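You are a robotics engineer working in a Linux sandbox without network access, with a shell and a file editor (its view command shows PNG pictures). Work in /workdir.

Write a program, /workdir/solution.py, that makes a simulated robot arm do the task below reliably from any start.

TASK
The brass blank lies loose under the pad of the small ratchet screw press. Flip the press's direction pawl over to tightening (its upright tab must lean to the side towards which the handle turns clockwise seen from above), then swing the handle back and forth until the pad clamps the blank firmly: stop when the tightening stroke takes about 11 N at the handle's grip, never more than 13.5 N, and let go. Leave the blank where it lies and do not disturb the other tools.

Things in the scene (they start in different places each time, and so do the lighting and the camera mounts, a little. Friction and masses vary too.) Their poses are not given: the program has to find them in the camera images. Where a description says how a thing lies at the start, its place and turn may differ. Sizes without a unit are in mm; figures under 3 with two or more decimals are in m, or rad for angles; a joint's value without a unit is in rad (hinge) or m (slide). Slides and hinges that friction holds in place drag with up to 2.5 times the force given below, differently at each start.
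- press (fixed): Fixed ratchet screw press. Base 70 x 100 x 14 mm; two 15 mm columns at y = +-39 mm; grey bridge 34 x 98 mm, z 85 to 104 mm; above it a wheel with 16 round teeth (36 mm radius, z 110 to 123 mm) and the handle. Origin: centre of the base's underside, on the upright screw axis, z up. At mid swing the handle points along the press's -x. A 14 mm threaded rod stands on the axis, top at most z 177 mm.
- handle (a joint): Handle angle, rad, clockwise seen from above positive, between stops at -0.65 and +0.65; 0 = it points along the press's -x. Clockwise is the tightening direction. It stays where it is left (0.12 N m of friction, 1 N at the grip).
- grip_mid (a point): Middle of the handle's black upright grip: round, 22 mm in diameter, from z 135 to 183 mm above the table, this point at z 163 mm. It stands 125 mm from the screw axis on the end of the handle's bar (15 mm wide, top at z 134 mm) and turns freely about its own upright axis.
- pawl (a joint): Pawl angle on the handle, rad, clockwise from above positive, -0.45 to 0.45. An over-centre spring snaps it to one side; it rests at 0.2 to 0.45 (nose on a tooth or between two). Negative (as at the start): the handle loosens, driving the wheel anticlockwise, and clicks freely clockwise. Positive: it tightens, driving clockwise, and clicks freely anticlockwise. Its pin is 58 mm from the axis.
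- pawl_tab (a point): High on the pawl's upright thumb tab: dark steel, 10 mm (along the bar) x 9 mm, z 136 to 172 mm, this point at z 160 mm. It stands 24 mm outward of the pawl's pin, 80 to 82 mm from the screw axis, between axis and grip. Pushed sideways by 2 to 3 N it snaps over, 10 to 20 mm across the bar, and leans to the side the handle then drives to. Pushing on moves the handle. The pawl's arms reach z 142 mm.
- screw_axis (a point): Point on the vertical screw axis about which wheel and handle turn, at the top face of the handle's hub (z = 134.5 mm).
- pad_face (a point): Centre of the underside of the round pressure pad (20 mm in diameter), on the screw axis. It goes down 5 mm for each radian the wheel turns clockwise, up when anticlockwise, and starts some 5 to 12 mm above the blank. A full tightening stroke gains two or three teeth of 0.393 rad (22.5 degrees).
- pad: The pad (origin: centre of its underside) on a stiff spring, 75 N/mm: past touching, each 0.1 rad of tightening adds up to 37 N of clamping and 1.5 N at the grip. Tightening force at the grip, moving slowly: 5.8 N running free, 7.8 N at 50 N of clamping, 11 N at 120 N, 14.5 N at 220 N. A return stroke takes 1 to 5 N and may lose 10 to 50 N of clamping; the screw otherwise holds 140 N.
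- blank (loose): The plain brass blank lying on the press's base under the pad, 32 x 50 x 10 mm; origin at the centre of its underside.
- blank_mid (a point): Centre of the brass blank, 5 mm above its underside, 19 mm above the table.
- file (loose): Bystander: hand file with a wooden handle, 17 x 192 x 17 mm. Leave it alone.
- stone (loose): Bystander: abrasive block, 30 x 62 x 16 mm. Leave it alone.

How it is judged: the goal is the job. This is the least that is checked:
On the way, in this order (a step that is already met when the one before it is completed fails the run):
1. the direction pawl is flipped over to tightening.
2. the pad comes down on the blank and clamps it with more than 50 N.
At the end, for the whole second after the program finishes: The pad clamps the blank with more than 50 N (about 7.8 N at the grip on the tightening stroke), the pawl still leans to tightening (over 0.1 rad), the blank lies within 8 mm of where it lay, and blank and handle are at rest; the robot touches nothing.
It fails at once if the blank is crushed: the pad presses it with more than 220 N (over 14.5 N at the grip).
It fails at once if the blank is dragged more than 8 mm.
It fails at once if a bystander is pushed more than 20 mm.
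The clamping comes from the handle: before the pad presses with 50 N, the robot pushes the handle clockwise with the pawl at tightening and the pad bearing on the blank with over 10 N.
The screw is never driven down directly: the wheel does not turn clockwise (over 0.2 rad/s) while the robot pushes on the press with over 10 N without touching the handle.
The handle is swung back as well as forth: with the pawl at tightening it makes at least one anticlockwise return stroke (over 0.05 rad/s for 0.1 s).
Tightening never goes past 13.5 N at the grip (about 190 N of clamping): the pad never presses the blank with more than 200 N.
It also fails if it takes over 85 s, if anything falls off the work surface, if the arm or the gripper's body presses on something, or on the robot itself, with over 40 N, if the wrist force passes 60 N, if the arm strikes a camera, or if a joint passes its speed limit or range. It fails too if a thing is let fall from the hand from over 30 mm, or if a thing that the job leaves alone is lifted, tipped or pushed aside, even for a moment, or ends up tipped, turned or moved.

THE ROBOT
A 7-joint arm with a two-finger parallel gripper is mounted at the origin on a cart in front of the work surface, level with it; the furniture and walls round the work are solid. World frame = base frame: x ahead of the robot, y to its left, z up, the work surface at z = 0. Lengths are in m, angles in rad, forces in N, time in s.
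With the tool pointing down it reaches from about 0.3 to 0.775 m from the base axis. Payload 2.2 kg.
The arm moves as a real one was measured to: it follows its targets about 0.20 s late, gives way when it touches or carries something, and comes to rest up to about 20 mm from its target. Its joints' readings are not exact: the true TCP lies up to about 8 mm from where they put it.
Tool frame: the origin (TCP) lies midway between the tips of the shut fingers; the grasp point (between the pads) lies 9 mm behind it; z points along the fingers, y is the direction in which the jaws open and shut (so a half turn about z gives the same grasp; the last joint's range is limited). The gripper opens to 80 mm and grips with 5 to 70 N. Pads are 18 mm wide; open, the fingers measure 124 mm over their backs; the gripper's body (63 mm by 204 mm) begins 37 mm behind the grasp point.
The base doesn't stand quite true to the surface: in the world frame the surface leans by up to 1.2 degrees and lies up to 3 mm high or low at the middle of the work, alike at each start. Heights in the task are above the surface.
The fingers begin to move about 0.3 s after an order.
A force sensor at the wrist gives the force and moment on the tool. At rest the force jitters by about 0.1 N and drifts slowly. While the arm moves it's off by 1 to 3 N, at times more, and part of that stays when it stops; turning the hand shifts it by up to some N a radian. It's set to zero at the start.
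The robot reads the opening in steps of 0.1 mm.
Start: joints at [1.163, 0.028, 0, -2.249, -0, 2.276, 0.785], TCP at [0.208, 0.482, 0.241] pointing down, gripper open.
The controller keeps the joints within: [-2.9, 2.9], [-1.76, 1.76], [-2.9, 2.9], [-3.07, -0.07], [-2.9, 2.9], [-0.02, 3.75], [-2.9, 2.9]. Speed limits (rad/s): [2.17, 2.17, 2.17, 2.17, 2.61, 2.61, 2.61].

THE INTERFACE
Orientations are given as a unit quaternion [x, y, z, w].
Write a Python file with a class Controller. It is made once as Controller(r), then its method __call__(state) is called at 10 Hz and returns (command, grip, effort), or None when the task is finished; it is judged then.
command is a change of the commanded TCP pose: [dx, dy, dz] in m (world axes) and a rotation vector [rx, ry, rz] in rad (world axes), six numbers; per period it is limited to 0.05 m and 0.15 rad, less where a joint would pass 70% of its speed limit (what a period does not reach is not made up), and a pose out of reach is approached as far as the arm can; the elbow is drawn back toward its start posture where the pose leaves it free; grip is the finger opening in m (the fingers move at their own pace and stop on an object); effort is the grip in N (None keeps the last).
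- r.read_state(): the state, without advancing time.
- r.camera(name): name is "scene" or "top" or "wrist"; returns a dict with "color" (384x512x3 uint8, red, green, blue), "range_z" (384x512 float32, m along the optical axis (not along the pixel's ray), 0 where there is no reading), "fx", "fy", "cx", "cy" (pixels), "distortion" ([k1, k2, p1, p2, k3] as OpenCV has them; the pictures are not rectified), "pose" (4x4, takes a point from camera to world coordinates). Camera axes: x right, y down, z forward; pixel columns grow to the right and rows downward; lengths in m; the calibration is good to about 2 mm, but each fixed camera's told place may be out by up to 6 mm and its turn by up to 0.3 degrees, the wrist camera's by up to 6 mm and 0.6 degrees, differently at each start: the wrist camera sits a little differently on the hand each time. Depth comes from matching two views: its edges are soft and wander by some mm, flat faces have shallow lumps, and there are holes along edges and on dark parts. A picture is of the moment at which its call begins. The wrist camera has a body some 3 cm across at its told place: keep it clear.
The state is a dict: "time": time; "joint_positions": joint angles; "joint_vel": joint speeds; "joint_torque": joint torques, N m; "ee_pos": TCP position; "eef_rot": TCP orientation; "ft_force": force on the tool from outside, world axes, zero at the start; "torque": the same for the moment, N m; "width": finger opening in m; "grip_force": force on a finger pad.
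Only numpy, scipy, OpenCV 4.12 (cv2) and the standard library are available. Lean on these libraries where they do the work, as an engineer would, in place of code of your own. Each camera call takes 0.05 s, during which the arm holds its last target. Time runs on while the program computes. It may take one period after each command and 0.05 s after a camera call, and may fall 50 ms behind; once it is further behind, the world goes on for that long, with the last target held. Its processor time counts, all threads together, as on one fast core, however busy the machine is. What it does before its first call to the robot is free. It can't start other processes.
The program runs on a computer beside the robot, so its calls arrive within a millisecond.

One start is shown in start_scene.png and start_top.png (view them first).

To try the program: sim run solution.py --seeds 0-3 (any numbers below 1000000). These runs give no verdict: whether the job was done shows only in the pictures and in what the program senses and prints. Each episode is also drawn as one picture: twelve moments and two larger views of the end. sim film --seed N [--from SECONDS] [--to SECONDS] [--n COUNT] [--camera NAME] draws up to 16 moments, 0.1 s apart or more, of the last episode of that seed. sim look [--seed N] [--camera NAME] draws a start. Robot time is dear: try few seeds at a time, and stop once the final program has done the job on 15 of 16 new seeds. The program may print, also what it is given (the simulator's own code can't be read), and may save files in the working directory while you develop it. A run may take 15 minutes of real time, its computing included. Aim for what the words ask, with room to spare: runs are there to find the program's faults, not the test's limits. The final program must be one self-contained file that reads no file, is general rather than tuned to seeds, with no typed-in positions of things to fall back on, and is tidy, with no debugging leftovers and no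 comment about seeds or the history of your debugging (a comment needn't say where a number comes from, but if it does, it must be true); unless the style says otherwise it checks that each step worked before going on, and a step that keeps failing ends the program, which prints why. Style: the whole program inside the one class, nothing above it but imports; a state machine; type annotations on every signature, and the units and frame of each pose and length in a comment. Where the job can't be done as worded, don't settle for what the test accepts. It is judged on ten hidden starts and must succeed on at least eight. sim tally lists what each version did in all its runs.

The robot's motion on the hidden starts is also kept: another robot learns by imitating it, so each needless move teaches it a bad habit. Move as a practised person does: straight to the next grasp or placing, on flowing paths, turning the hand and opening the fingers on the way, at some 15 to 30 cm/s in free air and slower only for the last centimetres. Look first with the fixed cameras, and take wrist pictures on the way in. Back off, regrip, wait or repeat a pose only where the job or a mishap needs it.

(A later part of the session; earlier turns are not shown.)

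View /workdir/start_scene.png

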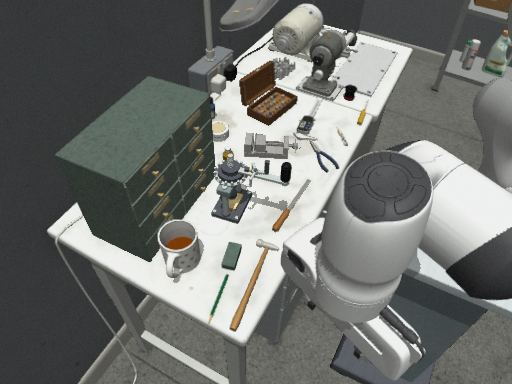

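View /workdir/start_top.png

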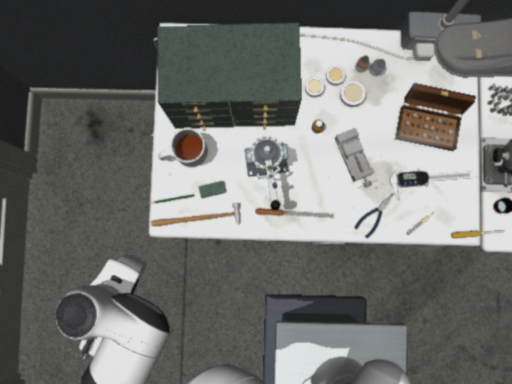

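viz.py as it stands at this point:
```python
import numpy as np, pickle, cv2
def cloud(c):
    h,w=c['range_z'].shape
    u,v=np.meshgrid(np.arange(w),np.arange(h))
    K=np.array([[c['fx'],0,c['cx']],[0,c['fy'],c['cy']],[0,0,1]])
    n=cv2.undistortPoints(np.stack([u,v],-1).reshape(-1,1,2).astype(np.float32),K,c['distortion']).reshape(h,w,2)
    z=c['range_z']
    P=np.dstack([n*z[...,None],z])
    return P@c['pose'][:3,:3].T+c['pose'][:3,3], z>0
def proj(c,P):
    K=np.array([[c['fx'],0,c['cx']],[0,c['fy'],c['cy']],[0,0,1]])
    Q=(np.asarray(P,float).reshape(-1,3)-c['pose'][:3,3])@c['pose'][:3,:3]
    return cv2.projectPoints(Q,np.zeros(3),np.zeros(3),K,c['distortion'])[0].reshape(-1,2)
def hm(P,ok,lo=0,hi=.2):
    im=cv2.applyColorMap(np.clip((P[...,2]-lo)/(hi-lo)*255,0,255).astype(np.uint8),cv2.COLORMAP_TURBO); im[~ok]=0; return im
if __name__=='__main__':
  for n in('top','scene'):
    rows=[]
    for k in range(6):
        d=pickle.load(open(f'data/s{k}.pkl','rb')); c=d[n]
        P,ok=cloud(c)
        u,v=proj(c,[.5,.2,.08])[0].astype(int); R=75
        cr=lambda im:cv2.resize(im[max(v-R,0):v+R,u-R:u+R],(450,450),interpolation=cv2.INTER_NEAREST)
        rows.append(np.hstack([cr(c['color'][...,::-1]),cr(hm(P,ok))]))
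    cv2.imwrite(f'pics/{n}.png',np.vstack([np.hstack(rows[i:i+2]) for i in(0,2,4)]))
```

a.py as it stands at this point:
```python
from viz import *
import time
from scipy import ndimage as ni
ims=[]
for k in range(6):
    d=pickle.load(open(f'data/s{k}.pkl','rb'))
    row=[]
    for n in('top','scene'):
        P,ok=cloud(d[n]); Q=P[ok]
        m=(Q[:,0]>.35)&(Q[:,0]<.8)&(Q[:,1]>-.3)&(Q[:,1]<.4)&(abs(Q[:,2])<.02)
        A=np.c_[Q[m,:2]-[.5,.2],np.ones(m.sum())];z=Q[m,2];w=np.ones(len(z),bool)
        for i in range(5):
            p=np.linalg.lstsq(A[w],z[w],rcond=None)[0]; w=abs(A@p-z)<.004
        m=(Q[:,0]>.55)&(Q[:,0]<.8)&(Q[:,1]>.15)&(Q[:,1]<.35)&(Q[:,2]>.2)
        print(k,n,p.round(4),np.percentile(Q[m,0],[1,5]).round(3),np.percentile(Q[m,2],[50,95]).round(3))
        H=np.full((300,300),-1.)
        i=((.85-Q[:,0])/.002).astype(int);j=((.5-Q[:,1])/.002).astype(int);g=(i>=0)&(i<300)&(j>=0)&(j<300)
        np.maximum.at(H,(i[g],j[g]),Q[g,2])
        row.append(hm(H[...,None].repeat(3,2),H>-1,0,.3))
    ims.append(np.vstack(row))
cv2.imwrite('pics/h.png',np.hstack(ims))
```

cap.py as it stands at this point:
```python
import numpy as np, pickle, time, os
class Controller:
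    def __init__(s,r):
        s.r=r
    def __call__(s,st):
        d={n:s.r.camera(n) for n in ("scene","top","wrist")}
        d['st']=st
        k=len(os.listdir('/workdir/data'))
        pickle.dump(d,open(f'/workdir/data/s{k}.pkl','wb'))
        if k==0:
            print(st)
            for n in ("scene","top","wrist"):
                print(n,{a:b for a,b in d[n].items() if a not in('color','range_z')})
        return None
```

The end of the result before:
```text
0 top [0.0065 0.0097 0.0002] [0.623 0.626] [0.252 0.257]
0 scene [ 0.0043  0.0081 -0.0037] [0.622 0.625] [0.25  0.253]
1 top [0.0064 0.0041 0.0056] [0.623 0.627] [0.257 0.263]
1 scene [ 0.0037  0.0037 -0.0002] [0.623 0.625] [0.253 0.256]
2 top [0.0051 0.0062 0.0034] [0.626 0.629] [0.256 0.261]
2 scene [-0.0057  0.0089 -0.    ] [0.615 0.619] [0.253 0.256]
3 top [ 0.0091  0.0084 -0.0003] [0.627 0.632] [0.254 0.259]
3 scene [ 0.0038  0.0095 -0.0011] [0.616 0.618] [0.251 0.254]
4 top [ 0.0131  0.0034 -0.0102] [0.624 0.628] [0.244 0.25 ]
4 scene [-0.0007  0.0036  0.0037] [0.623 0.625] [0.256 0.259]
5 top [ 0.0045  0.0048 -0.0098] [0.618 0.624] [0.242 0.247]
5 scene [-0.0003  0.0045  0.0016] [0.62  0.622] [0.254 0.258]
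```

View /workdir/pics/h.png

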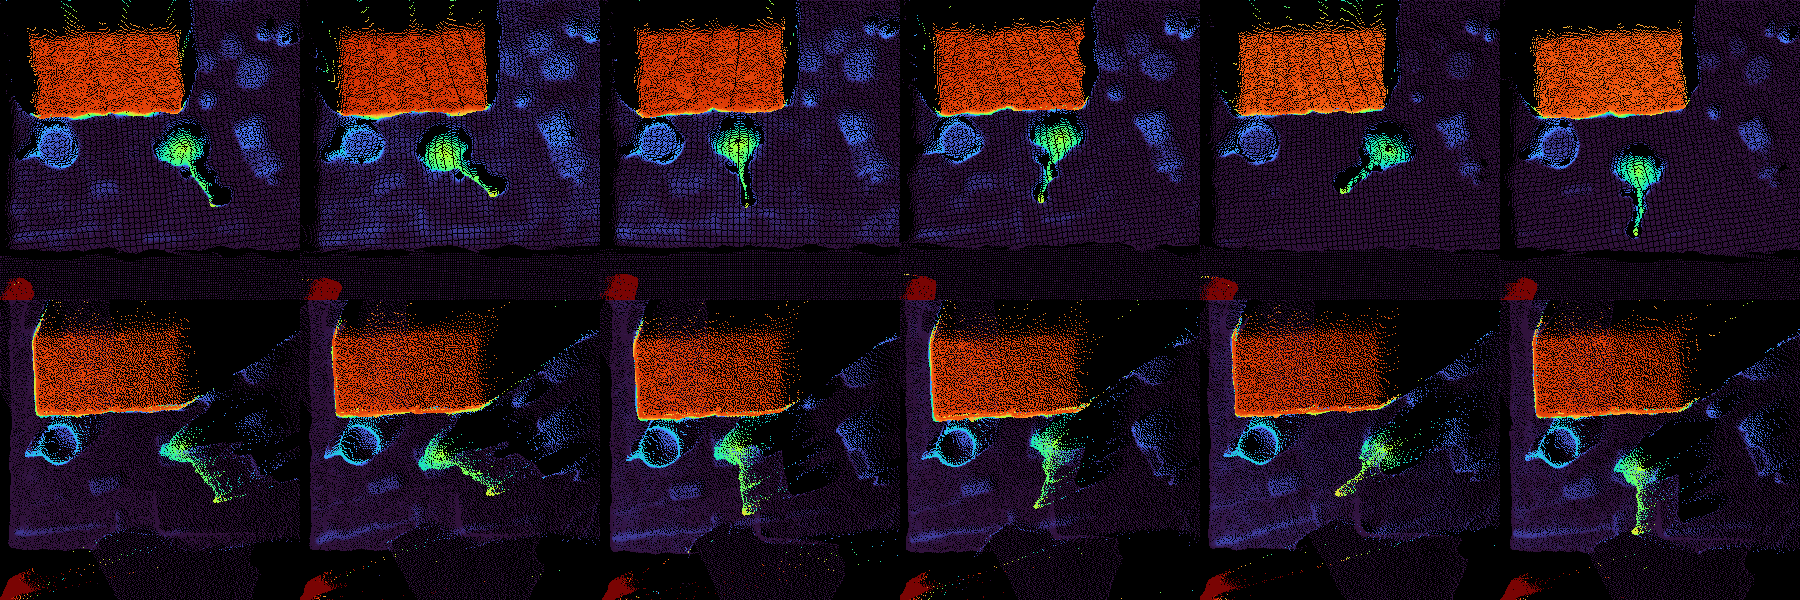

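```bash
cd /workdir; cat > ex1.py <<'E'
import numpy as np, pickle, cv2, os, sys
from scipy.spatial.transform import Rotation as R
from scipy import ndimage as ni
def cloud(c):
    h,w=c['range_z'].shape
    u,v=np.meshgrid(np.arange(w),np.arange(h))
    K=np.array([[c['fx'],0,c['cx']],[0,c['fy'],c['cy']],[0,0,1]])
    n=cv2.undistortPoints(np.stack([u,v],-1).reshape(-1,1,2).astype(np.float32),K,c['distortion']).reshape(h,w,2)
    z=c['range_z']
    P=np.dstack([n*z[...,None],z])
    return P@c['pose'][:3,:3].T+c['pose'][:3,3], z>0
class Controller:
    def __init__(s,r):
        s.r=r; s.g=None; s.log=[]; s.pics=[]
    def __call__(s,st):
        s.st=st; s.log.append((st,getattr(s,'p',None)))
        if s.g is None: s.g=s.run()
        return next(s.g,None)
    def run(s):
        top=s.r.camera('top'); scene=s.r.camera('scene')
        P,ok=cloud(top); Q=P[ok]
        Q=Q[(Q[:,0]>.33)&(Q[:,0]<.605)&(Q[:,1]>0)&(Q[:,1]<.32)&(Q[:,2]>.1)&(Q[:,2]<.2)]
        c=np.median(Q[:,:2],0); f=Q[np.linalg.norm(Q[:,:2]-c,axis=1)>.07,:2].mean(0)-c; u=f/np.linalg.norm(f)
        yaw=np.clip(np.arctan2(-u[1],-u[0]),-.4,.4)
        s.p=s.st['ee_pos'].copy(); s.R=R.from_quat(s.st['eef_rot'])
        Rg=R.from_euler('z',yaw)*R.from_euler('x',np.pi)
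        for goal,N,hold in((np.r_[c+u*.085,.26],20,8),(np.r_[c+u*.085,.21],6,12)):
            p0=s.p.copy(); R0=s.R
            for i in range(1,N+hold+1):
                a=min(i/N,1); a=a*a*(3-2*a)
                p=p0+a*(goal-p0); Rn=R.from_rotvec(a*(Rg*R0.inv()).as_rotvec())*R0
                cmd=np.r_[p-s.p,(Rn*s.R.inv()).as_rotvec()]; s.p=p; s.R=Rn
                if i>N*.6 and i%2==0: s.pics.append((s.r.read_state(),s.r.camera('wrist')))
                yield cmd,.045,None
        k=len([f for f in os.listdir('/workdir/data') if f[0]=='e'])
        pickle.dump(dict(top=top,scene=scene,log=s.log,pics=s.pics),open(f'/workdir/data/e{k}.pkl','wb')); print(k)
E
sim run ex1.py --seeds 0-3; cat > a.py <<'E'
from viz import *
from scipy.spatial.transform import Rotation as R
np.set_printoptions(precision=4,suppress=True,linewidth=200)
d=pickle.load(open('data/e0.pkl','rb'))
for st,p in d['log'][1:]: print(round(st['time'],2),p,st['ee_pos']-p,st['ft_force'].round(2),R.from_quat(st['eef_rot']).as_euler('xyz').round(3),st['width'])
rows=[]
for k in range(4):
    d=pickle.load(open(f'data/e{k}.pkl','rb'))
    rows.append(np.hstack([d['pics'][i][1]['color'][...,::-1] for i in (1,6,-1)]+[hm(*cloud(d['pics'][6][1]))]))
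cv2.imwrite('pics/h.png',np.vstack(rows))
E
python3 a.py
```

View /workdir/pics/h.png

```text
seed 0: ran (6.8 s)
  peaks (forces smoothed over 0.04 s; joint_speed as a share of its limit): {'wrist_N': 1.26, 'joint_speed': 0.17}
  printed:
    2
seed 1: ran (6.8 s)
  peaks (forces smoothed over 0.04 s; joint_speed as a share of its limit): {'wrist_N': 1.59, 'joint_speed': 0.22}
  printed:
    0
seed 2: ran (6.8 s)
  peaks (forces smoothed over 0.04 s; joint_speed as a share of its limit): {'wrist_N': 1.27, 'joint_speed': 0.18}
  printed:
    3
seed 3: ran (6.8 s)
  peaks (forces smoothed over 0.04 s; joint_speed as a share of its limit): {'wrist_N': 1.51, 'joint_speed': 0.2}
  printed:
    1
seed 0 drawn, picture: /workdir/pics/film_10_0.png
seed 1 drawn, picture: /workdir/pics/film_10_1.png
seed 2 drawn, picture: /workdir/pics/film_10_2.png
seed 3 drawn, picture: /workdir/pics/film_10_3.png
4 run
0.2 [0.2091 0.4768 0.2373] [-0.0019  0.0029 -0.0002] [-0.07 -0.07 -0.17] [-3.142  0.009  1.163] 0.08047599999999999
0.3 [0.2145 0.4686 0.2378] [-0.0071  0.0108 -0.0008] [-0.48  0.42  0.29] [3.142 0.009 1.162] 0.08047599999999999
0.4 [0.223  0.4556 0.2385] [-0.0131  0.0215 -0.0027] [-0.38  0.56  1.1 ] [3.141 0.012 1.156] 0.08047599999999999
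0.5 [0.2342 0.4385 0.2395] [-0.0179  0.0322 -0.0057] [-0.79  2.39  0.86] [3.141 0.017 1.14 ] 0.07434
0.6 [0.2478 0.4179 0.2407] [-0.021   0.0412 -0.0083] [-0.46  1.54 -0.3 ] [3.141 0.023 1.112] 0.06478199999999999
0.7 [0.2634 0.3943 0.2421] [-0.023   0.0484 -0.0094] [ 0.2   0.61 -2.22] [-3.141  0.027  1.073] 0.054869999999999995
0.8 [0.2804 0.3683 0.2436] [-0.0244  0.0539 -0.0094] [-0.89 -0.49  0.15] [-3.14   0.029  1.026] 0.046728
0.9 [0.2987 0.3405 0.2452] [-0.0254  0.0575 -0.0089] [-0.53  1.14  0.01] [-3.141  0.029  0.975] 0.045194
1.0 [0.3178 0.3115 0.2469] [-0.026   0.0594 -0.0082] [-0.41 -0.61  1.97] [3.141 0.028 0.922] 0.045076
1.1 [0.3372 0.282  0.2486] [-0.0264  0.0599 -0.0077] [-2.85  0.26 -0.22] [3.14  0.026 0.867] 0.044958
1.2 [0.3566 0.2524 0.2503] [-0.0266  0.0592 -0.0072] [-0.48 -0.04 -1.09] [3.14  0.023 0.811] 0.044958
1.3 [0.3757 0.2235 0.252 ] [-0.0266  0.0574 -0.0069] [-1.57 -0.2   2.86] [3.14  0.019 0.754] 0.044958
1.4 [0.3939 0.1957 0.2536] [-0.0264  0.0548 -0.0065] [ 0.87  0.56 -0.87] [3.141 0.015 0.697] 0.044958
1.55 [0.411  0.1697 0.2551] [-0.0189  0.0391 -0.0054] [-0.43 -0.3   0.43] [-3.139  0.008  0.622] 0.044958
1.65 [0.4265 0.1461 0.2564] [-0.0239  0.0419 -0.0063] [-2.36  2.2  -0.55] [-3.137  0.007  0.582] 0.044958
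1.8 [0.4401 0.1254 0.2576] [-0.0229  0.0322 -0.0064] [-2.29  0.46  1.65] [-3.134  0.003  0.524] 0.044958
1.9 [0.4514 0.1083 0.2586] [-0.0255  0.0327 -0.0052] [-0.93  0.41  1.5 ] [-3.132 -0.002  0.492] 0.044958
2.05 [0.4599 0.0954 0.2594] [-0.0201  0.0218 -0.0024] [-1.33 -0.62  0.49] [-3.133 -0.011  0.448] 0.044958
2.15 [0.4653 0.0872 0.2598] [-0.0182  0.0182 -0.0018] [-1.13  1.27 -0.57] [-3.136 -0.013  0.426] 0.044958
2.3 [0.4672 0.0843 0.26  ] [-0.011   0.0076 -0.0016] [-0.16 -0.16  0.26] [ 3.141 -0.014  0.402] 0.044958
2.4 [0.4672 0.0843 0.26  ] [-0.0074  0.0026 -0.002 ] [-1.05 -0.82  0.87] [ 3.138 -0.013  0.394] 0.044958
2.55 [0.4672 0.0843 0.26  ] [-0.0049 -0.0004 -0.0026] [-1.65 -0.16 -0.39] [ 3.134 -0.011  0.389] 0.044958
2.65 [0.4672 0.0843 0.26  ] [-0.0045 -0.0003 -0.0028] [-1.61  0.14  0.2 ] [ 3.133 -0.011  0.39 ] 0.044958
2.8 [0.4672 0.0843 0.26  ] [-0.0045  0.0002 -0.0028] [-1.8   0.04 -0.04] [ 3.13  -0.01   0.391] 0.044958
2.9 [0.4672 0.0843 0.26  ] [-0.0045  0.0002 -0.0026] [-1.86  0.08 -0.39] [ 3.129 -0.01   0.391] 0.044958
3.05 [0.4672 0.0843 0.26  ] [-0.0045  0.0001 -0.0025] [-1.78 -0.13 -0.25] [ 3.128 -0.01   0.391] 0.044958
3.15 [0.4672 0.0843 0.26  ] [-0.0045  0.     -0.0025] [-1.66  0.07 -0.04] [ 3.128 -0.01   0.391] 0.044958
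3.3 [0.4672 0.0843 0.26  ] [-0.0045 -0.0001 -0.0025] [-2.1  -0.23 -0.04] [ 3.128 -0.01   0.39 ] 0.044958
3.4 [0.4672 0.0843 0.2563] [-0.0045 -0.0001  0.0011] [-1.79  0.04  0.31] [ 3.128 -0.01   0.39 ] 0.044958
3.5 [0.4672 0.0843 0.247 ] [-0.0046 -0.0001  0.0098] [-1.81  0.27 -0.05] [ 3.128 -0.008  0.39 ] 0.044958
3.6 [0.4672 0.0843 0.235 ] [-0.0051 -0.0002  0.019 ] [-1.39 -0.23 -0.7 ] [ 3.13  -0.002  0.39 ] 0.044958
3.75 [0.4672 0.0843 0.223 ] [-0.0047 -0.0003  0.0211] [ 0.15  0.14 -0.07] [3.131 0.007 0.39 ] 0.044958
3.85 [0.4672 0.0843 0.2137] [-0.004  -0.0001  0.0215] [-0.86  0.41 -0.68] [3.131 0.01  0.39 ] 0.044958
4.0 [0.4672 0.0843 0.21  ] [-0.0038 -0.0001  0.0104] [-2.09  0.13 -1.29] [3.13  0.014 0.391] 0.044958
4.1 [0.4672 0.0843 0.21  ] [-0.0037 -0.0001  0.0038] [-1.85  0.07 -0.97] [3.13  0.016 0.391] 0.044958
4.25 [0.4672 0.0843 0.21  ] [-0.0032 -0.0001 -0.    ] [-1.46 -0.62 -0.5 ] [3.129 0.018 0.391] 0.044958
4.35 [0.4672 0.0843 0.21  ] [-0.003  -0.0001 -0.0001] [-1.78 -0.04  0.2 ] [3.129 0.017 0.391] 0.044958
4.5 [0.4672 0.0843 0.21  ] [-0.0029 -0.0002 -0.    ] [-1.59 -0.08  0.26] [3.129 0.017 0.391] 0.044958
4.6 [0.4672 0.0843 0.21  ] [-0.0029 -0.0002  0.    ] [-1.46 -0.27 -0.29] [3.129 0.017 0.391] 0.044958
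4.75 [0.4672 0.0843 0.21  ] [-0.0029 -0.0002  0.0001] [-1.62 -0.   -0.07] [3.129 0.017 0.391] 0.044958
4.85 [0.4672 0.0843 0.21  ] [-0.0029 -0.0002  0.0001] [-1.49 -0.13 -0.16] [3.129 0.017 0.391] 0.044958
5.0 [0.4672 0.0843 0.21  ] [-0.0029 -0.0002  0.0001] [-1.83 -0.49 -0.  ] [3.129 0.017 0.391] 0.044958
5.1 [0.4672 0.0843 0.21  ] [-0.0029 -0.0002  0.0002] [-1.71 -0.01 -0.37] [3.129 0.017 0.391] 0.044958
5.25 [0.4672 0.0843 0.21  ] [-0.0029 -0.0002  0.0002] [-1.86 -0.25 -0.19] [3.13  0.017 0.391] 0.044958
5.35 [0.4672 0.0843 0.21  ] [-0.0029 -0.0002  0.0002] [-1.68 -0.25 -0.08] [3.13  0.017 0.391] 0.044958
5.5 [0.4672 0.0843 0.21  ] [-0.0029 -0.0002  0.0003] [-1.63 -0.39  0.08] [3.13  0.016 0.391] 0.044958
```

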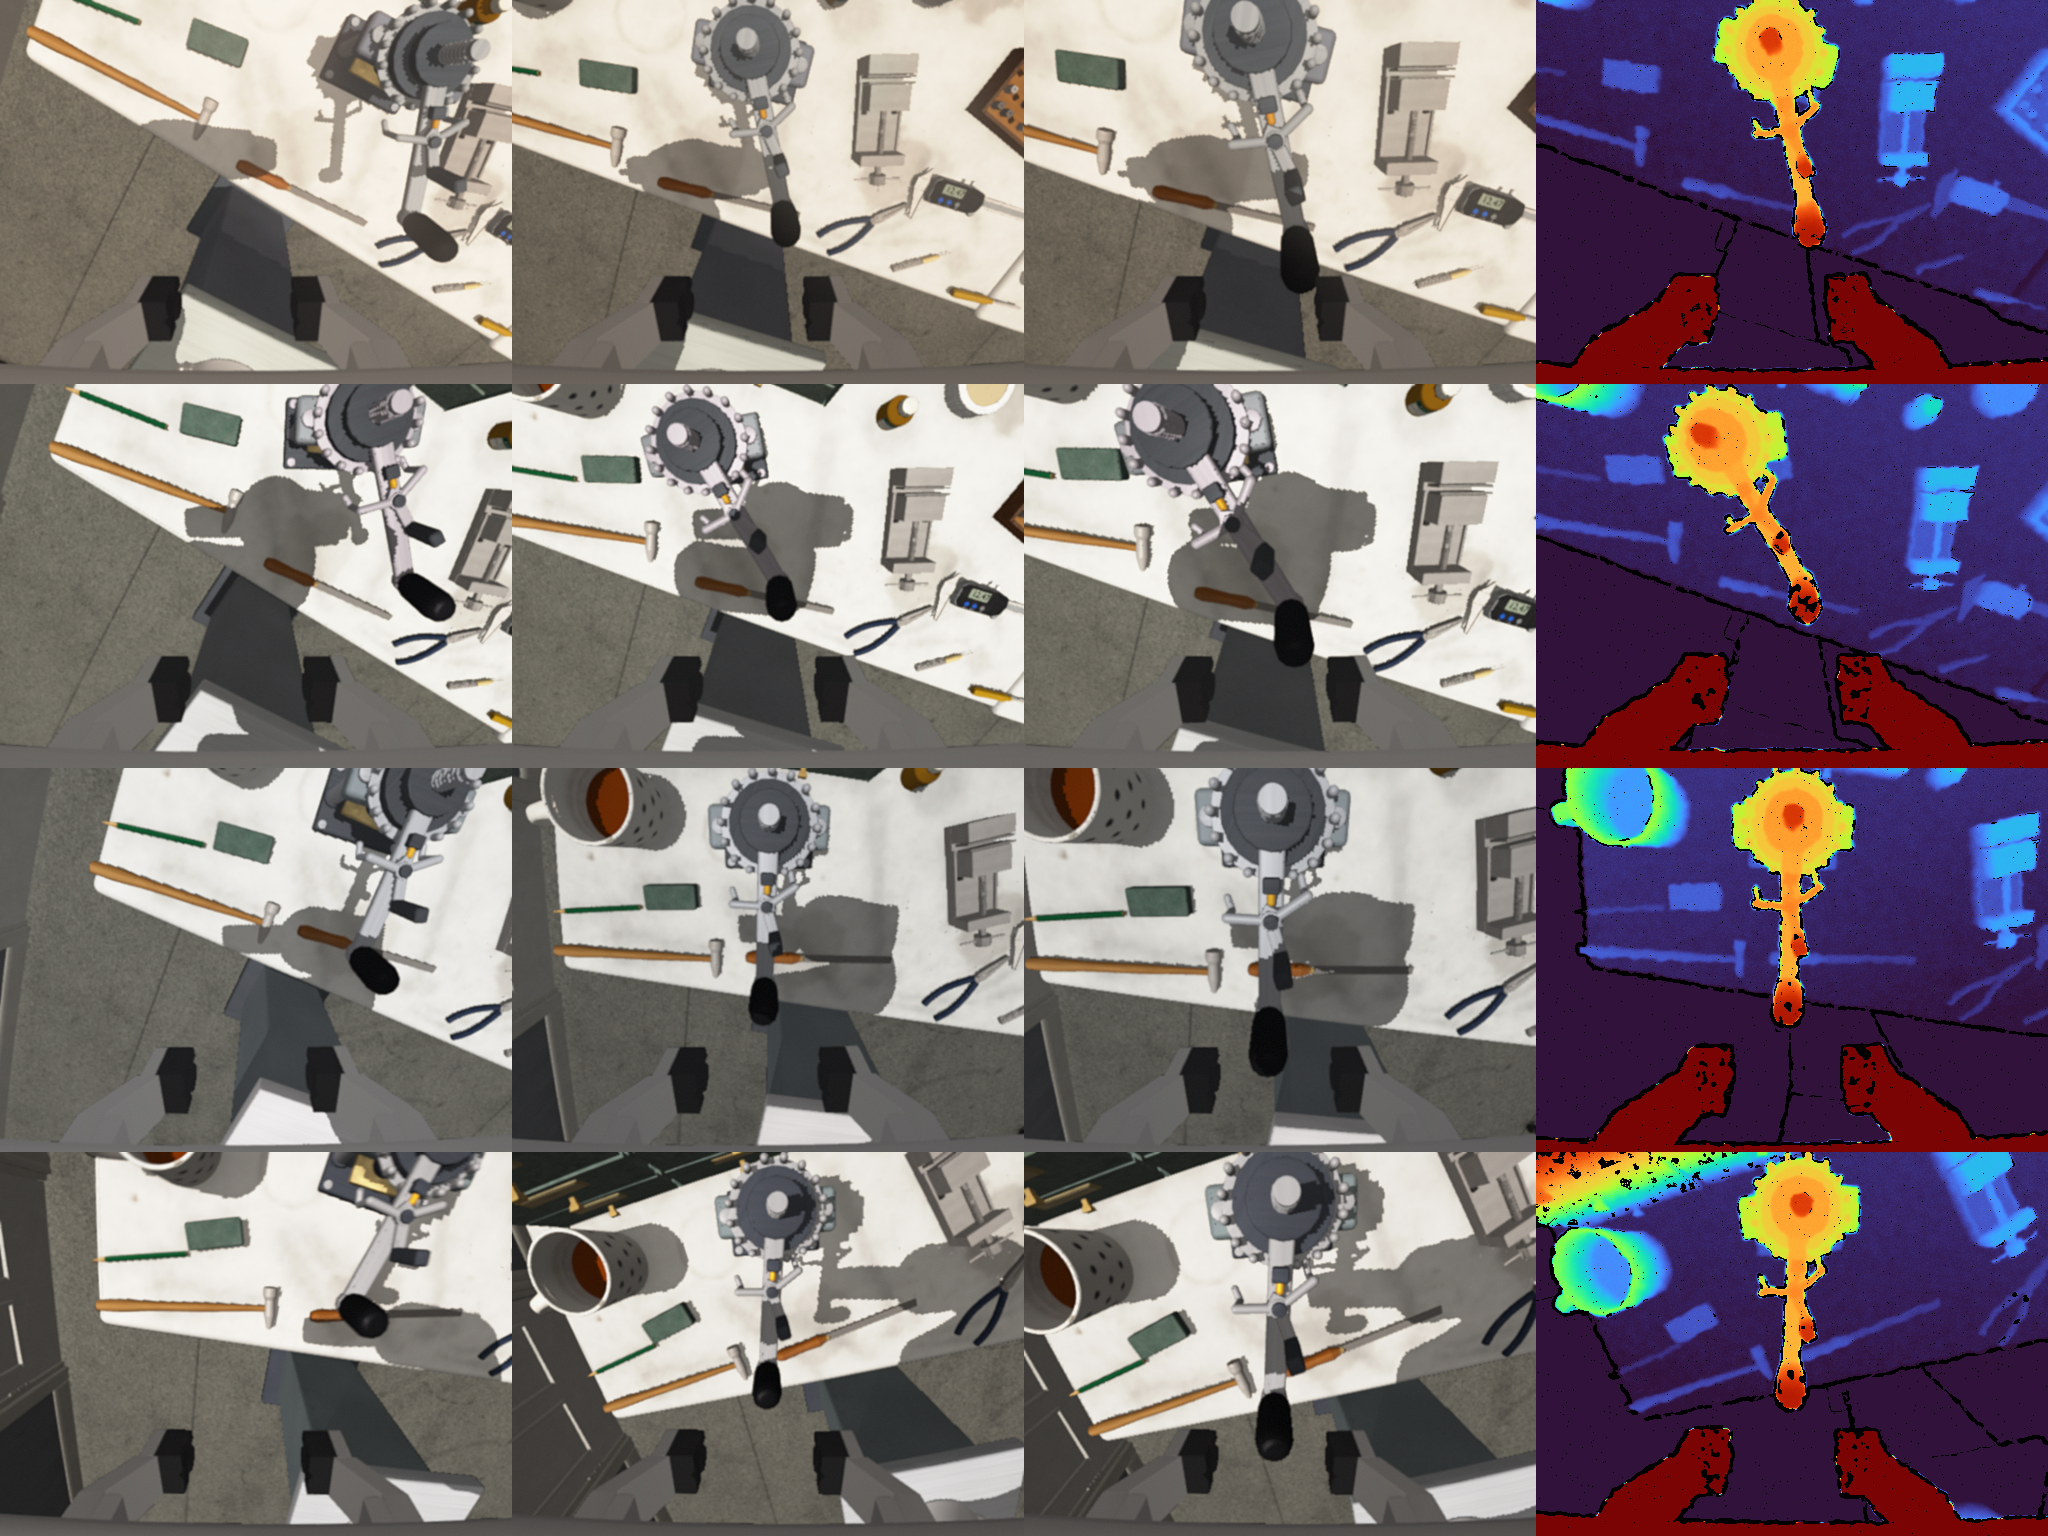

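```bash
cd /workdir; cat > a.py <<'E'
from viz import *
from scipy.spatial.transform import Rotation as R
np.set_printoptions(precision=4,suppress=True,linewidth=200)
def scat(a,b,c,lo,hi,ra,rb,s):
    im=np.zeros((int((rb[1]-rb[0])/s),int((ra[1]-ra[0])/s),3),np.uint8)
    for g in np.arange(np.ceil(ra[0]*100),ra[1]*100): im[:,min(int((g/100-ra[0])/s),im.shape[1]-1)]=50 if g else 120
    for g in np.arange(np.ceil(rb[0]*100),rb[1]*100): im[min(int((rb[1]-g/100)/s),im.shape[0]-1)]=50 if g else 120
    col=cv2.applyColorMap(np.clip((c-lo)/(hi-lo)*255,0,255).astype(np.uint8),cv2.COLORMAP_TURBO)[:,0]
    for i in np.argsort(c): cv2.circle(im,(int((a[i]-ra[0])/s),int((rb[1]-b[i])/s)),1,col[i].tolist(),-1)
    return im
if __name__=='__main__':
  rows=[];r2=[]
  for k in range(4):
    d=pickle.load(open(f'data/e{k}.pkl','rb'))
    st,c=d['pics'][6]
    P,ok=cloud(c);Q=P[ok]
    Rm=R.from_quat(st['eef_rot']).as_matrix()
    print((c['pose'][:3,3]-st['ee_pos'])@Rm)
    T=(Q-st['ee_pos'])@Rm; T=T[(T[:,2]<.02)&(abs(T[:,1])<.07)]
    r2.append(np.vstack([scat(T[:,1],-T[:,2],T[:,0],-.01,.03,(-.06,.06),(-.02,.05),.00025),scat(T[:,0],-T[:,2],abs(T[:,1]),.02,.05,(-.06,.06),(-.02,.05),.00025)]))
    Q=Q[(Q[:,2]>.07)&(Q[:,2]<.2)&(Q[:,0]<.61)&(np.linalg.norm(Q[:,:2]-st['ee_pos'][:2],axis=1)<.14)]
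    c0=Q[(Q[:,2]<.128)&(Q[:,2]>.115),:2].mean(0); g=Q[(np.linalg.norm(Q[:,:2]-c0,axis=1)>.11)&(Q[:,2]>.17),:2].mean(0)
    u=(g-c0)/np.linalg.norm(g-c0); a=(Q[:,:2]-c0)@u; b=(Q[:,:2]-c0)@[-u[1],u[0]]
    rows.append(np.vstack([scat(a,b,Q[:,2],.09,.19,(-.05,.142),(-.06,.06),.0004),scat(a,Q[:,2],-abs(b),-.05,0,(-.05,.142),(.07,.2),.0004)]))
  cv2.imwrite('pics/h.png',np.vstack([np.hstack(rows)[:,:1916],np.hstack(r2)[:,:1916]]))
E
python3 a.py
```

View /workdir/pics/h.png

```text
[ 0.0728  0.0058 -0.0911]
[ 0.0728  0.0058 -0.0911]
[ 0.0728  0.0058 -0.0911]
[ 0.0728  0.0058 -0.0911]
```

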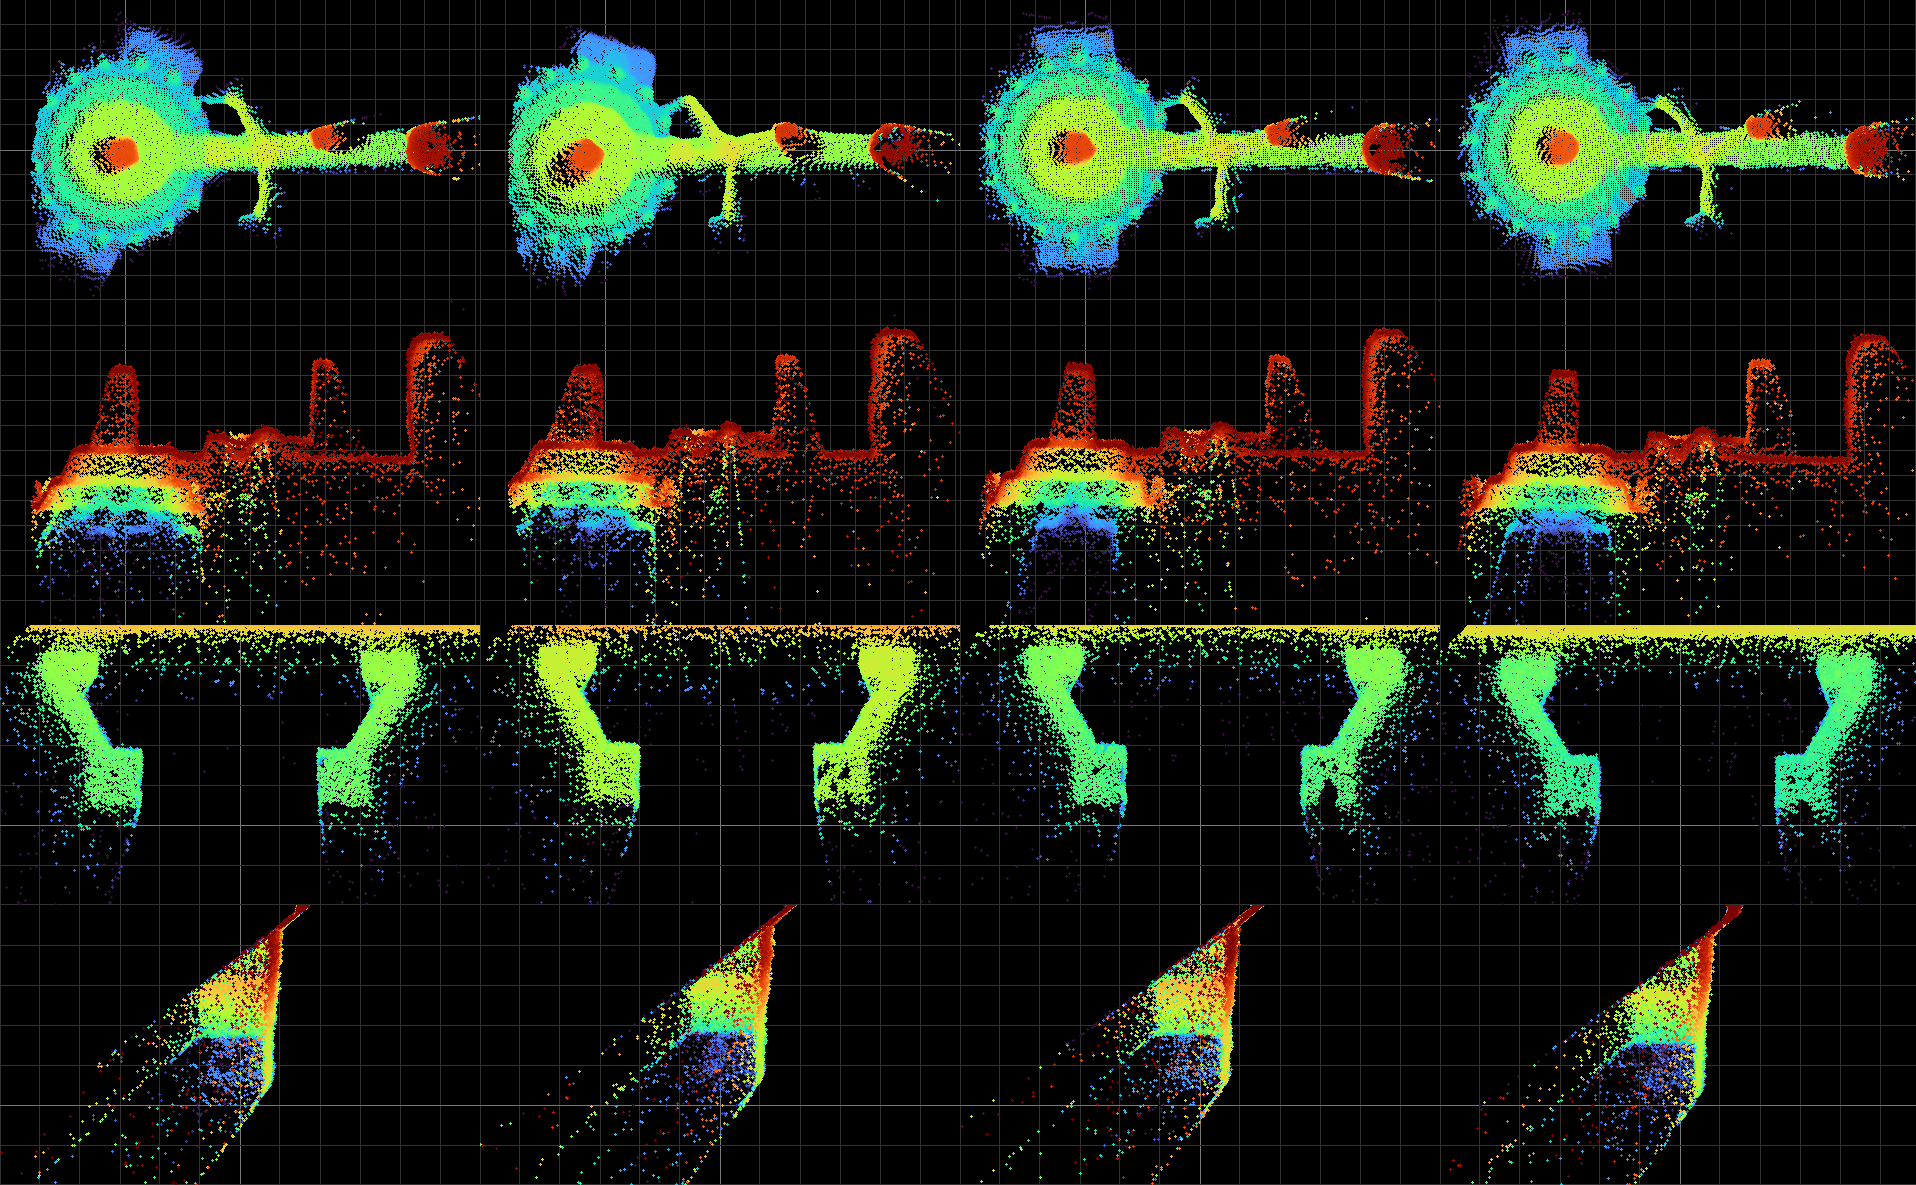

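```bash
cd /workdir; cat > head.py <<'E'
from typing import Any, Callable

import cv2
import numpy as np
from scipy.optimize import least_squares
from scipy.spatial.transform import Rotation


class Controller:
    """Flips the pawl of a ratchet screw press, then pumps its handle until the blank is clamped.

    Units are m, rad, N and s. Positions are in the world frame unless a comment says otherwise.
    A "bearing" is a horizontal direction: rad, clockwise seen from above, 0 along the world's -x.
    The hand always points down; at bearing b its jaws lie across a handle that has bearing b,
    with the wrist camera on the side of the screw.
    """

    # The press, m: radii from the screw axis or the pawl's pin, heights above the table.
    GRIP_RADIUS = 0.125
    PIN_RADIUS = 0.058
    TAB_ARM = 0.024
    TAB_HALF_WIDTH = 0.0045
    HANDLE_STOP = 0.65  # rad either side of mid swing
E
cat > percep.py <<'E'
    # ---------------------------------------------------------------- geometry

    @staticmethod
    def outward(bearing: float) -> np.ndarray:
        """World unit vector along a bearing."""
        return np.array([-np.cos(bearing), np.sin(bearing), 0.0])

    @staticmethod
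    def clockwise(bearing: float) -> np.ndarray:
        """World unit vector in which the end of a handle with this bearing moves when tightening."""
        return np.array([np.sin(bearing), np.cos(bearing), 0.0])

    @staticmethod
    def bearing_of(offset: np.ndarray) -> np.ndarray:
        """Bearing of one world vector, or of each row of several."""
        return np.arctan2(offset[..., 1], -offset[..., 0])

    def local(self, offsets: np.ndarray, bearing: float) -> np.ndarray:
        """World vectors (N x 3, m) as (outward, clockwise, up) components for a bearing."""
        return offsets @ np.array([self.outward(bearing), self.clockwise(bearing), [0, 0, 1]]).T

    # -------------------------------------------------------------- perception

    @staticmethod
    def point_cloud(picture: dict[str, Any], stride: int, max_step: float) -> np.ndarray:
        """World points (N x 3, m) of a picture, less those where depth jumps by over max_step m."""
        depth = picture["range_z"]
        jump = cv2.morphologyEx(np.where(depth > 0, depth, cv2.dilate(depth, None)),
                                cv2.MORPH_GRADIENT, None)
        rows, cols = np.nonzero(((depth > 0) & (jump < max_step))[::stride, ::stride])
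        rows, cols = rows * stride, cols * stride
        matrix = np.array([[picture["fx"], 0, picture["cx"]],
                           [0, picture["fy"], picture["cy"]], [0, 0, 1]])
        pixels = np.column_stack([cols, rows]).astype(np.float32)[:, None]
        rays = cv2.undistortPoints(pixels, matrix, picture["distortion"])[:, 0]
        points = np.column_stack([rays, np.ones(len(rays))]) * depth[rows, cols, None]
        return points @ picture["pose"][:3, :3].T + picture["pose"][:3, 3]

    def find_press(self, picture: dict[str, Any]) -> bool:
        """From the top camera: the screw axis, the handle's bearing and whatever stands tall nearby."""
        cell, size = 0.004, 400  # m per cell and cells a side of a map centred on the robot's base
        points = self.point_cloud(picture, 1, np.inf)
        reach = np.linalg.norm(points[:, :2], axis=1)
        points = points[(reach > 0.25) & (reach < cell * size / 2) & (points[:, 0] > 0)]
        points[:, 2] -= np.median(points[np.abs(points[:, 2]) < 0.025, 2])
        index = (points[:, :2] / cell + size / 2).astype(int)
        height = np.zeros((size, size), np.float32)
        np.maximum.at(height, tuple(index.T), points[:, 2].astype(np.float32))

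        # The wheel is a disc at a known height with little else as high round it.
        radius = cell * np.hypot(*np.mgrid[-20:21, -20:21])
        disc, ring = radius < 0.032, (radius > 0.055) & (radius < 0.075)
        level = ((height > 0.10) & (height < 0.18)).astype(np.float32)
        raised = (height > 0.09).astype(np.float32)
        score = (cv2.filter2D(level, -1, disc / disc.sum())
                 - cv2.filter2D(raised, -1, ring / ring.sum()))
        if score.max() < 0.5:
            return False
        best = np.argwhere(score > score.max() - 0.05)
        peak = np.unravel_index(score.argmax(), score.shape)
        best = best[np.linalg.norm(best - peak, axis=1) < 8]
        self.origin = np.append((best.mean(axis=0) + 0.5 - size / 2) * cell, 0.0)

        # The handle is what reaches out from the wheel at that height, clear of anything tall.
        tall = height > 0.205
        beside_tall = cv2.dilate(tall.astype(np.uint8), np.ones((11, 11)))[tuple(index.T)] > 0
        offsets = points - self.origin
        distance = np.linalg.norm(offsets[:, :2], axis=1)
        bar = offsets[(distance > 0.07) & (distance < 0.14) & (offsets[:, 2] > 0.10) & ~beside_tall]
        if len(bar) < 10:
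            return False
        self.handle = float(np.median(self.bearing_of(bar)))
        cells = (np.argwhere(tall) + 0.5 - size / 2) * cell
        cells = cells[np.linalg.norm(cells - self.origin[:2], axis=1) < 0.22]
        self.obstacles = np.column_stack([cells, np.zeros(len(cells))])
        return True

    def wrist_cloud(self) -> np.ndarray:
        """World points (N x 3, m) from the wrist camera, shifted so the fingers appear where they are."""
        state = self.robot.read_state()
        points = self.point_cloud(self.robot.camera("wrist"), 2, 0.008)
        tool = Rotation.from_quat(state["eef_rot"])
        if self.camera_shift is None:
            seen = tool.apply(points - state["ee_pos"], inverse=True)  # m, tool frame
            pads = seen[(np.abs(seen[:, 0] - 0.009) < 0.009) & (np.abs(seen[:, 2] + 0.011) < 0.005)
                        & (np.abs(seen[:, 1]) < state["width"] / 2 + 0.025)]
            left, right = pads[pads[:, 1] < 0], pads[pads[:, 1] > 0]
            if min(len(left), len(right)) < 20:
                return points
            middle = (np.percentile(left[:, 1], 95) + np.percentile(right[:, 1], 5)) / 2
            self.camera_shift = np.array([0.009 - np.median(pads[:, 0]), -middle, 0.0])
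        return points + tool.apply(self.camera_shift)

    @staticmethod
    def box(points: np.ndarray, centre: tuple[float, ...], half: tuple[float, ...]) -> np.ndarray:
        """Signed distance (m) of points from a box whose edges lie along their axes."""
        excess = np.abs(points - centre) - half
        return np.linalg.norm(np.maximum(excess, 0), axis=1) + np.minimum(excess.max(axis=1), 0)

    def post(self, points: np.ndarray, radius: float, bottom: float, top: float) -> np.ndarray:
        """Signed distance (m) of points from an upright cylinder about their origin."""
        section = np.column_stack([np.hypot(points[:, 0], points[:, 1]), points[:, 2]])
        return self.box(section, (0, (bottom + top) / 2), (radius, (top - bottom) / 2))

    def fit_handle(self, points: np.ndarray) -> bool:
        """Refine the press's origin and the handle's bearing, and read the pawl's angle."""
        def misfit(pose: np.ndarray, cloud: np.ndarray) -> np.ndarray:
            seen = self.local(cloud - pose[:3], pose[3])
            return np.minimum.reduce([
                self.post(seen, 0.031, 0.110, 0.1235),  # wheel, inside its teeth
                self.post(seen, 0.021, 0.110, 0.1345),  # hub
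                self.post(seen, 0.007, 0.110, 0.168),  # rod
                self.box(seen, (0.066, 0, 0.129), (0.066, 0.0075, 0.004)),  # bar
                self.post(seen - (self.GRIP_RADIUS, 0, 0), 0.011, 0.135, 0.183)])

        offsets = points - self.origin
        distance = np.hypot(offsets[:, 0], offsets[:, 1])
        turn = np.abs(self.bearing_of(offsets) - self.handle)
        near = points[(offsets[:, 2] > 0.112) & (offsets[:, 2] < 0.195)
                      & ((distance < 0.045) | ((distance < 0.15) & (turn < 0.35)))]
        if len(near) < 300:
            return False
        sample = near[::len(near) // 1000 + 1]
        pose = np.append(self.origin, self.handle)
        for scale in (0.005, 0.0012):
            pose = least_squares(misfit, pose, args=(sample,), loss="cauchy", f_scale=scale,
                                 x_scale=[1, 1, 1, 10], max_nfev=10, ftol=1e-3).x
        seen = self.local(near - pose[:3], pose[3])
        on_grip = np.abs(self.post(seen - (self.GRIP_RADIUS, 0, 0), 0.011, 0.145, 0.183)) < 0.003
        tab = seen[self.box(seen, (0.081, 0, 0.165), (0.010, 0.020, 0.012)) < 0]
        if np.mean(np.abs(misfit(pose, sample)) < 0.002) < 0.45 or on_grip.sum() < 10 or len(tab) < 5:
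            return False
        self.origin, self.handle = pose[:3], float(pose[3])
        lean = np.mean(np.percentile(tab[:, 1], [10, 90]))  # m, clockwise of the bar's centre line
        self.pawl = float(np.arcsin(np.clip(lean / self.TAB_ARM, -1, 1)))
        return True

    def fit_bridge(self, points: np.ndarray) -> bool:
        """Find the bearing of mid swing from the bridge's ends, which show beyond the wheel."""
        offsets = points - self.origin
        distance = np.hypot(offsets[:, 0], offsets[:, 1])
        ends = offsets[(distance > 0.041) & (distance < 0.053) & (np.abs(offsets[:, 2] - 0.103) < 0.005)]
        if len(ends) < 20:
            return False
        bearings = self.handle + np.linspace(-self.HANDLE_STOP, self.HANDLE_STOP, 131)
        across = np.abs(ends @ np.array([self.outward(b) for b in bearings]).T)
        cost = np.clip(across - 0.014, 0, 0.008).mean(axis=0)  # the bridge is 17 mm to each side
        self.mid = float(bearings[cost.argmin()])
        return bool(cost.min() < 0.003)
E
cat > t.py <<'E'
import pickle,time,numpy as np
exec(open('head.py').read()+open('percep.py').read())
np.set_printoptions(precision=4,suppress=True,linewidth=200)
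class Rb:
    def read_state(s): return s.p[0]
    def camera(s,n): return s.p[1]
for k in range(6):
    c=Controller(); t=time.time(); print(c.find_press(pickle.load(open(f'data/s{k}.pkl','rb'))['top']),c.origin,c.handle,time.time()-t)
for k in range(4):
    d=pickle.load(open(f'data/e{k}.pkl','rb'))
    for p in d['pics'][1::2]:
        c=Controller(); c.robot=Rb(); c.robot.p=p; c.camera_shift=None;c.pawl=c.mid=9
        c.find_press(d['top']); o,h=c.origin,c.handle
        t=time.process_time(); P=c.wrist_cloud(); t1=time.process_time(); a=c.fit_handle(P); b=c.fit_bridge(P)
        print(k,p[0]['ee_pos'],a,b,c.origin,(c.origin-o)[:2],np.r_[h,c.handle,c.pawl,c.mid].round(3),c.camera_shift,round(t1-t,3),round(time.process_time()-t1,3))
E
OMP_NUM_THREADS=1 python3 t.py
```

```text
True [0.55  0.136 0.   ] -0.5270021558673001 0.08622288703918457
True [0.541  0.2103 0.    ] -0.8822330243778269 0.07965970039367676
True [0.554  0.2252 0.    ] -0.1839041264474103 0.06738710403442383
True [0.5639 0.1847 0.    ] 0.27707967387695365 0.09141278266906738
True [0.5472 0.1292 0.    ] 0.8097049129768294 0.0789337158203125
True [0.5065 0.2215 0.    ] 0.02602951874206147 0.07828283309936523
0 [0.4027 0.188  0.2501] True True [0.5606 0.1303 0.0062] [ 0.0083 -0.0048] [-0.537 -0.595 -0.063 -0.205] [0.0019 0.0026 0.    ] 0.008 0.037
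0 [0.447  0.1054 0.258 ] True True [0.5597 0.1283 0.0049] [ 0.0074 -0.0069] [-0.537 -0.569 -0.237 -0.169] [0.002  0.0026 0.    ] 0.007 0.031
0 [0.4626 0.084  0.2572] True True [0.5595 0.1278 0.0045] [ 0.0072 -0.0073] [-0.537 -0.598 -0.167 -0.158] [0.0019 0.0028 0.    ] 0.008 0.03
0 [0.4627 0.0843 0.2575] True True [0.5593 0.1293 0.0047] [ 0.0071 -0.0059] [-0.537 -0.626 -0.12  -0.166] [0.002  0.0024 0.    ] 0.011 0.042
0 [0.4632 0.0842 0.2352] True True [0.5591 0.1285 0.0046] [ 0.0068 -0.0067] [-0.537 -0.602 -0.178 -0.162] [0.0019 0.0026 0.    ] 0.011 0.045
0 [0.4641 0.0842 0.2099] True True [0.5579 0.1295 0.0044] [ 0.0056 -0.0056] [-0.537 -0.595 -0.241 -0.185] [0.0018 0.0026 0.    ] 0.011 0.042
0 [0.4643 0.0841 0.2101] True True [0.5578 0.1295 0.0044] [ 0.0055 -0.0057] [-0.537 -0.596 -0.239 -0.186] [0.0019 0.0027 0.    ] 0.009 0.039
0 [0.4643 0.0841 0.2102] True True [0.5578 0.1296 0.0043] [ 0.0056 -0.0055] [-0.537 -0.594 -0.232 -0.174] [0.0019 0.0025 0.    ] 0.009 0.028
1 [0.4105 0.2216 0.2488] True True [0.5487 0.2146 0.0073] [0.0075 0.0049] [-0.907 -0.918 -0.144 -0.568] [-0.0009 -0.0017  0.    ] 0.007 0.031
1 [0.4601 0.1485 0.2578] True True [0.5485 0.2138 0.0064] [0.0073 0.0041] [-0.907 -0.895 -0.341 -0.555] [-0.0009 -0.0017  0.    ] 0.007 0.027
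1 [0.4762 0.13   0.2571] True True [0.5491 0.2134 0.0063] [0.0079 0.0037] [-0.907 -0.883 -0.393 -0.573] [-0.0009 -0.0016  0.    ] 0.007 0.026
1 [0.4762 0.1303 0.2574] True True [0.5489 0.2133 0.0062] [0.0077 0.0035] [-0.907 -0.887 -0.389 -0.567] [-0.0009 -0.0016  0.    ] 0.008 0.027
1 [0.4766 0.1301 0.235 ] True True [0.5474 0.2137 0.0059] [0.0062 0.004 ] [-0.907 -0.955 -0.195 -0.575] [-0.0008 -0.0017  0.    ] 0.01 0.049
1 [0.4776 0.1302 0.2097] True True [0.5465 0.2144 0.006 ] [0.0053 0.0047] [-0.907 -0.911 -0.396 -0.581] [-0.0009 -0.0016  0.    ] 0.008 0.041
1 [0.4778 0.1301 0.2097] True True [0.547  0.2142 0.006 ] [0.0058 0.0045] [-0.907 -0.909 -0.384 -0.579] [-0.0008 -0.0016  0.    ] 0.009 0.034
1 [0.4778 0.1302 0.2097] True True [0.5467 0.2142 0.006 ] [0.0055 0.0044] [-0.907 -0.915 -0.37  -0.575] [-0.0008 -0.0017  0.    ] 0.008 0.03
2 [0.4017 0.2791 0.2478] True True [0.5647 0.2244 0.0072] [0.0107 0.0004] [-0.18  -0.145 -0.136 -0.205] [ 0.0027 -0.0035  0.    ] 0.01 0.057
2 [0.4487 0.221  0.2571] True True [0.5645 0.2238 0.007 ] [ 0.0105 -0.0002] [-0.18  -0.162 -0.168 -0.152] [ 0.0028 -0.0034  0.    ] 0.008 0.037
2 [0.4632 0.207  0.257 ] True True [0.5649 0.2239 0.007 ] [ 0.0109 -0.0001] [-0.18  -0.174 -0.131 -0.144] [ 0.0029 -0.0035  0.    ] 0.009 0.046
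2 [0.4631 0.2075 0.2572] True True [0.5651 0.2239 0.0069] [ 0.0111 -0.0001] [-0.18  -0.175 -0.162 -0.145] [ 0.0029 -0.0034  0.    ] 0.009 0.041
2 [0.4639 0.2064 0.2347] True True [0.5642 0.2246 0.0068] [0.0102 0.0006] [-0.18  -0.174 -0.184 -0.164] [ 0.0029 -0.0035  0.    ] 0.009 0.054
2 [0.4652 0.2063 0.2095] True True [0.5635 0.2233 0.0067] [ 0.0095 -0.0007] [-0.18  -0.132 -0.264 -0.152] [ 0.0027 -0.0034  0.    ] 0.009 0.058
2 [0.4653 0.2064 0.2094] True True [0.5634 0.2243 0.0066] [0.0094 0.0003] [-0.18  -0.134 -0.305 -0.154] [ 0.0028 -0.0034  0.    ] 0.009 0.043
2 [0.4652 0.2064 0.2094] True True [0.5632 0.2244 0.0067] [0.0092 0.0004] [-0.18  -0.142 -0.287 -0.162] [ 0.0028 -0.0035  0.    ] 0.011 0.051
3 [0.4087 0.279  0.2474] True False [0.5751 0.1796 0.0131] [ 0.0111 -0.0055] [ 0.274  0.255 -0.246  9.   ] [ 0.0041 -0.0018  0.    ] 0.01 0.052
3 [0.4593 0.2218 0.2574] True True [0.5727 0.179  0.0055] [ 0.0087 -0.0062] [ 0.274  0.294 -0.448  0.134] [ 0.0041 -0.0017  0.    ] 0.01 0.042
3 [0.4749 0.2081 0.257 ] True True [0.5733 0.1772 0.0052] [ 0.0093 -0.0079] [ 0.274  0.244 -0.238  0.144] [ 0.0042 -0.0019  0.    ] 0.011 0.059
3 [0.4748 0.2087 0.2571] True True [0.5737 0.1788 0.0053] [ 0.0097 -0.0063] [ 0.274  0.228 -0.242  0.128] [ 0.0042 -0.0018  0.    ] 0.011 0.046
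3 [0.4755 0.2078 0.2345] True True [0.5724 0.179  0.0047] [ 0.0084 -0.0062] [ 0.274  0.273 -0.38   0.143] [ 0.0042 -0.0018  0.    ] 0.01 0.052
3 [0.4768 0.2077 0.2094] True True [0.572  0.1794 0.0046] [ 0.008  -0.0057] [ 0.274  0.266 -0.329  0.136] [ 0.0043 -0.0019  0.    ] 0.013 0.049
3 [0.4768 0.2078 0.2093] True True [0.572  0.1802 0.0045] [ 0.008  -0.0049] [ 0.274  0.258 -0.347  0.148] [ 0.0041 -0.0016  0.    ] 0.01 0.048
3 [0.4768 0.208  0.2092] True True [0.5717 0.1789 0.0046] [ 0.0077 -0.0062] [ 0.274  0.27  -0.32   0.13 ] [ 0.0041 -0.0017  0.    ] 0.01 0.059
```

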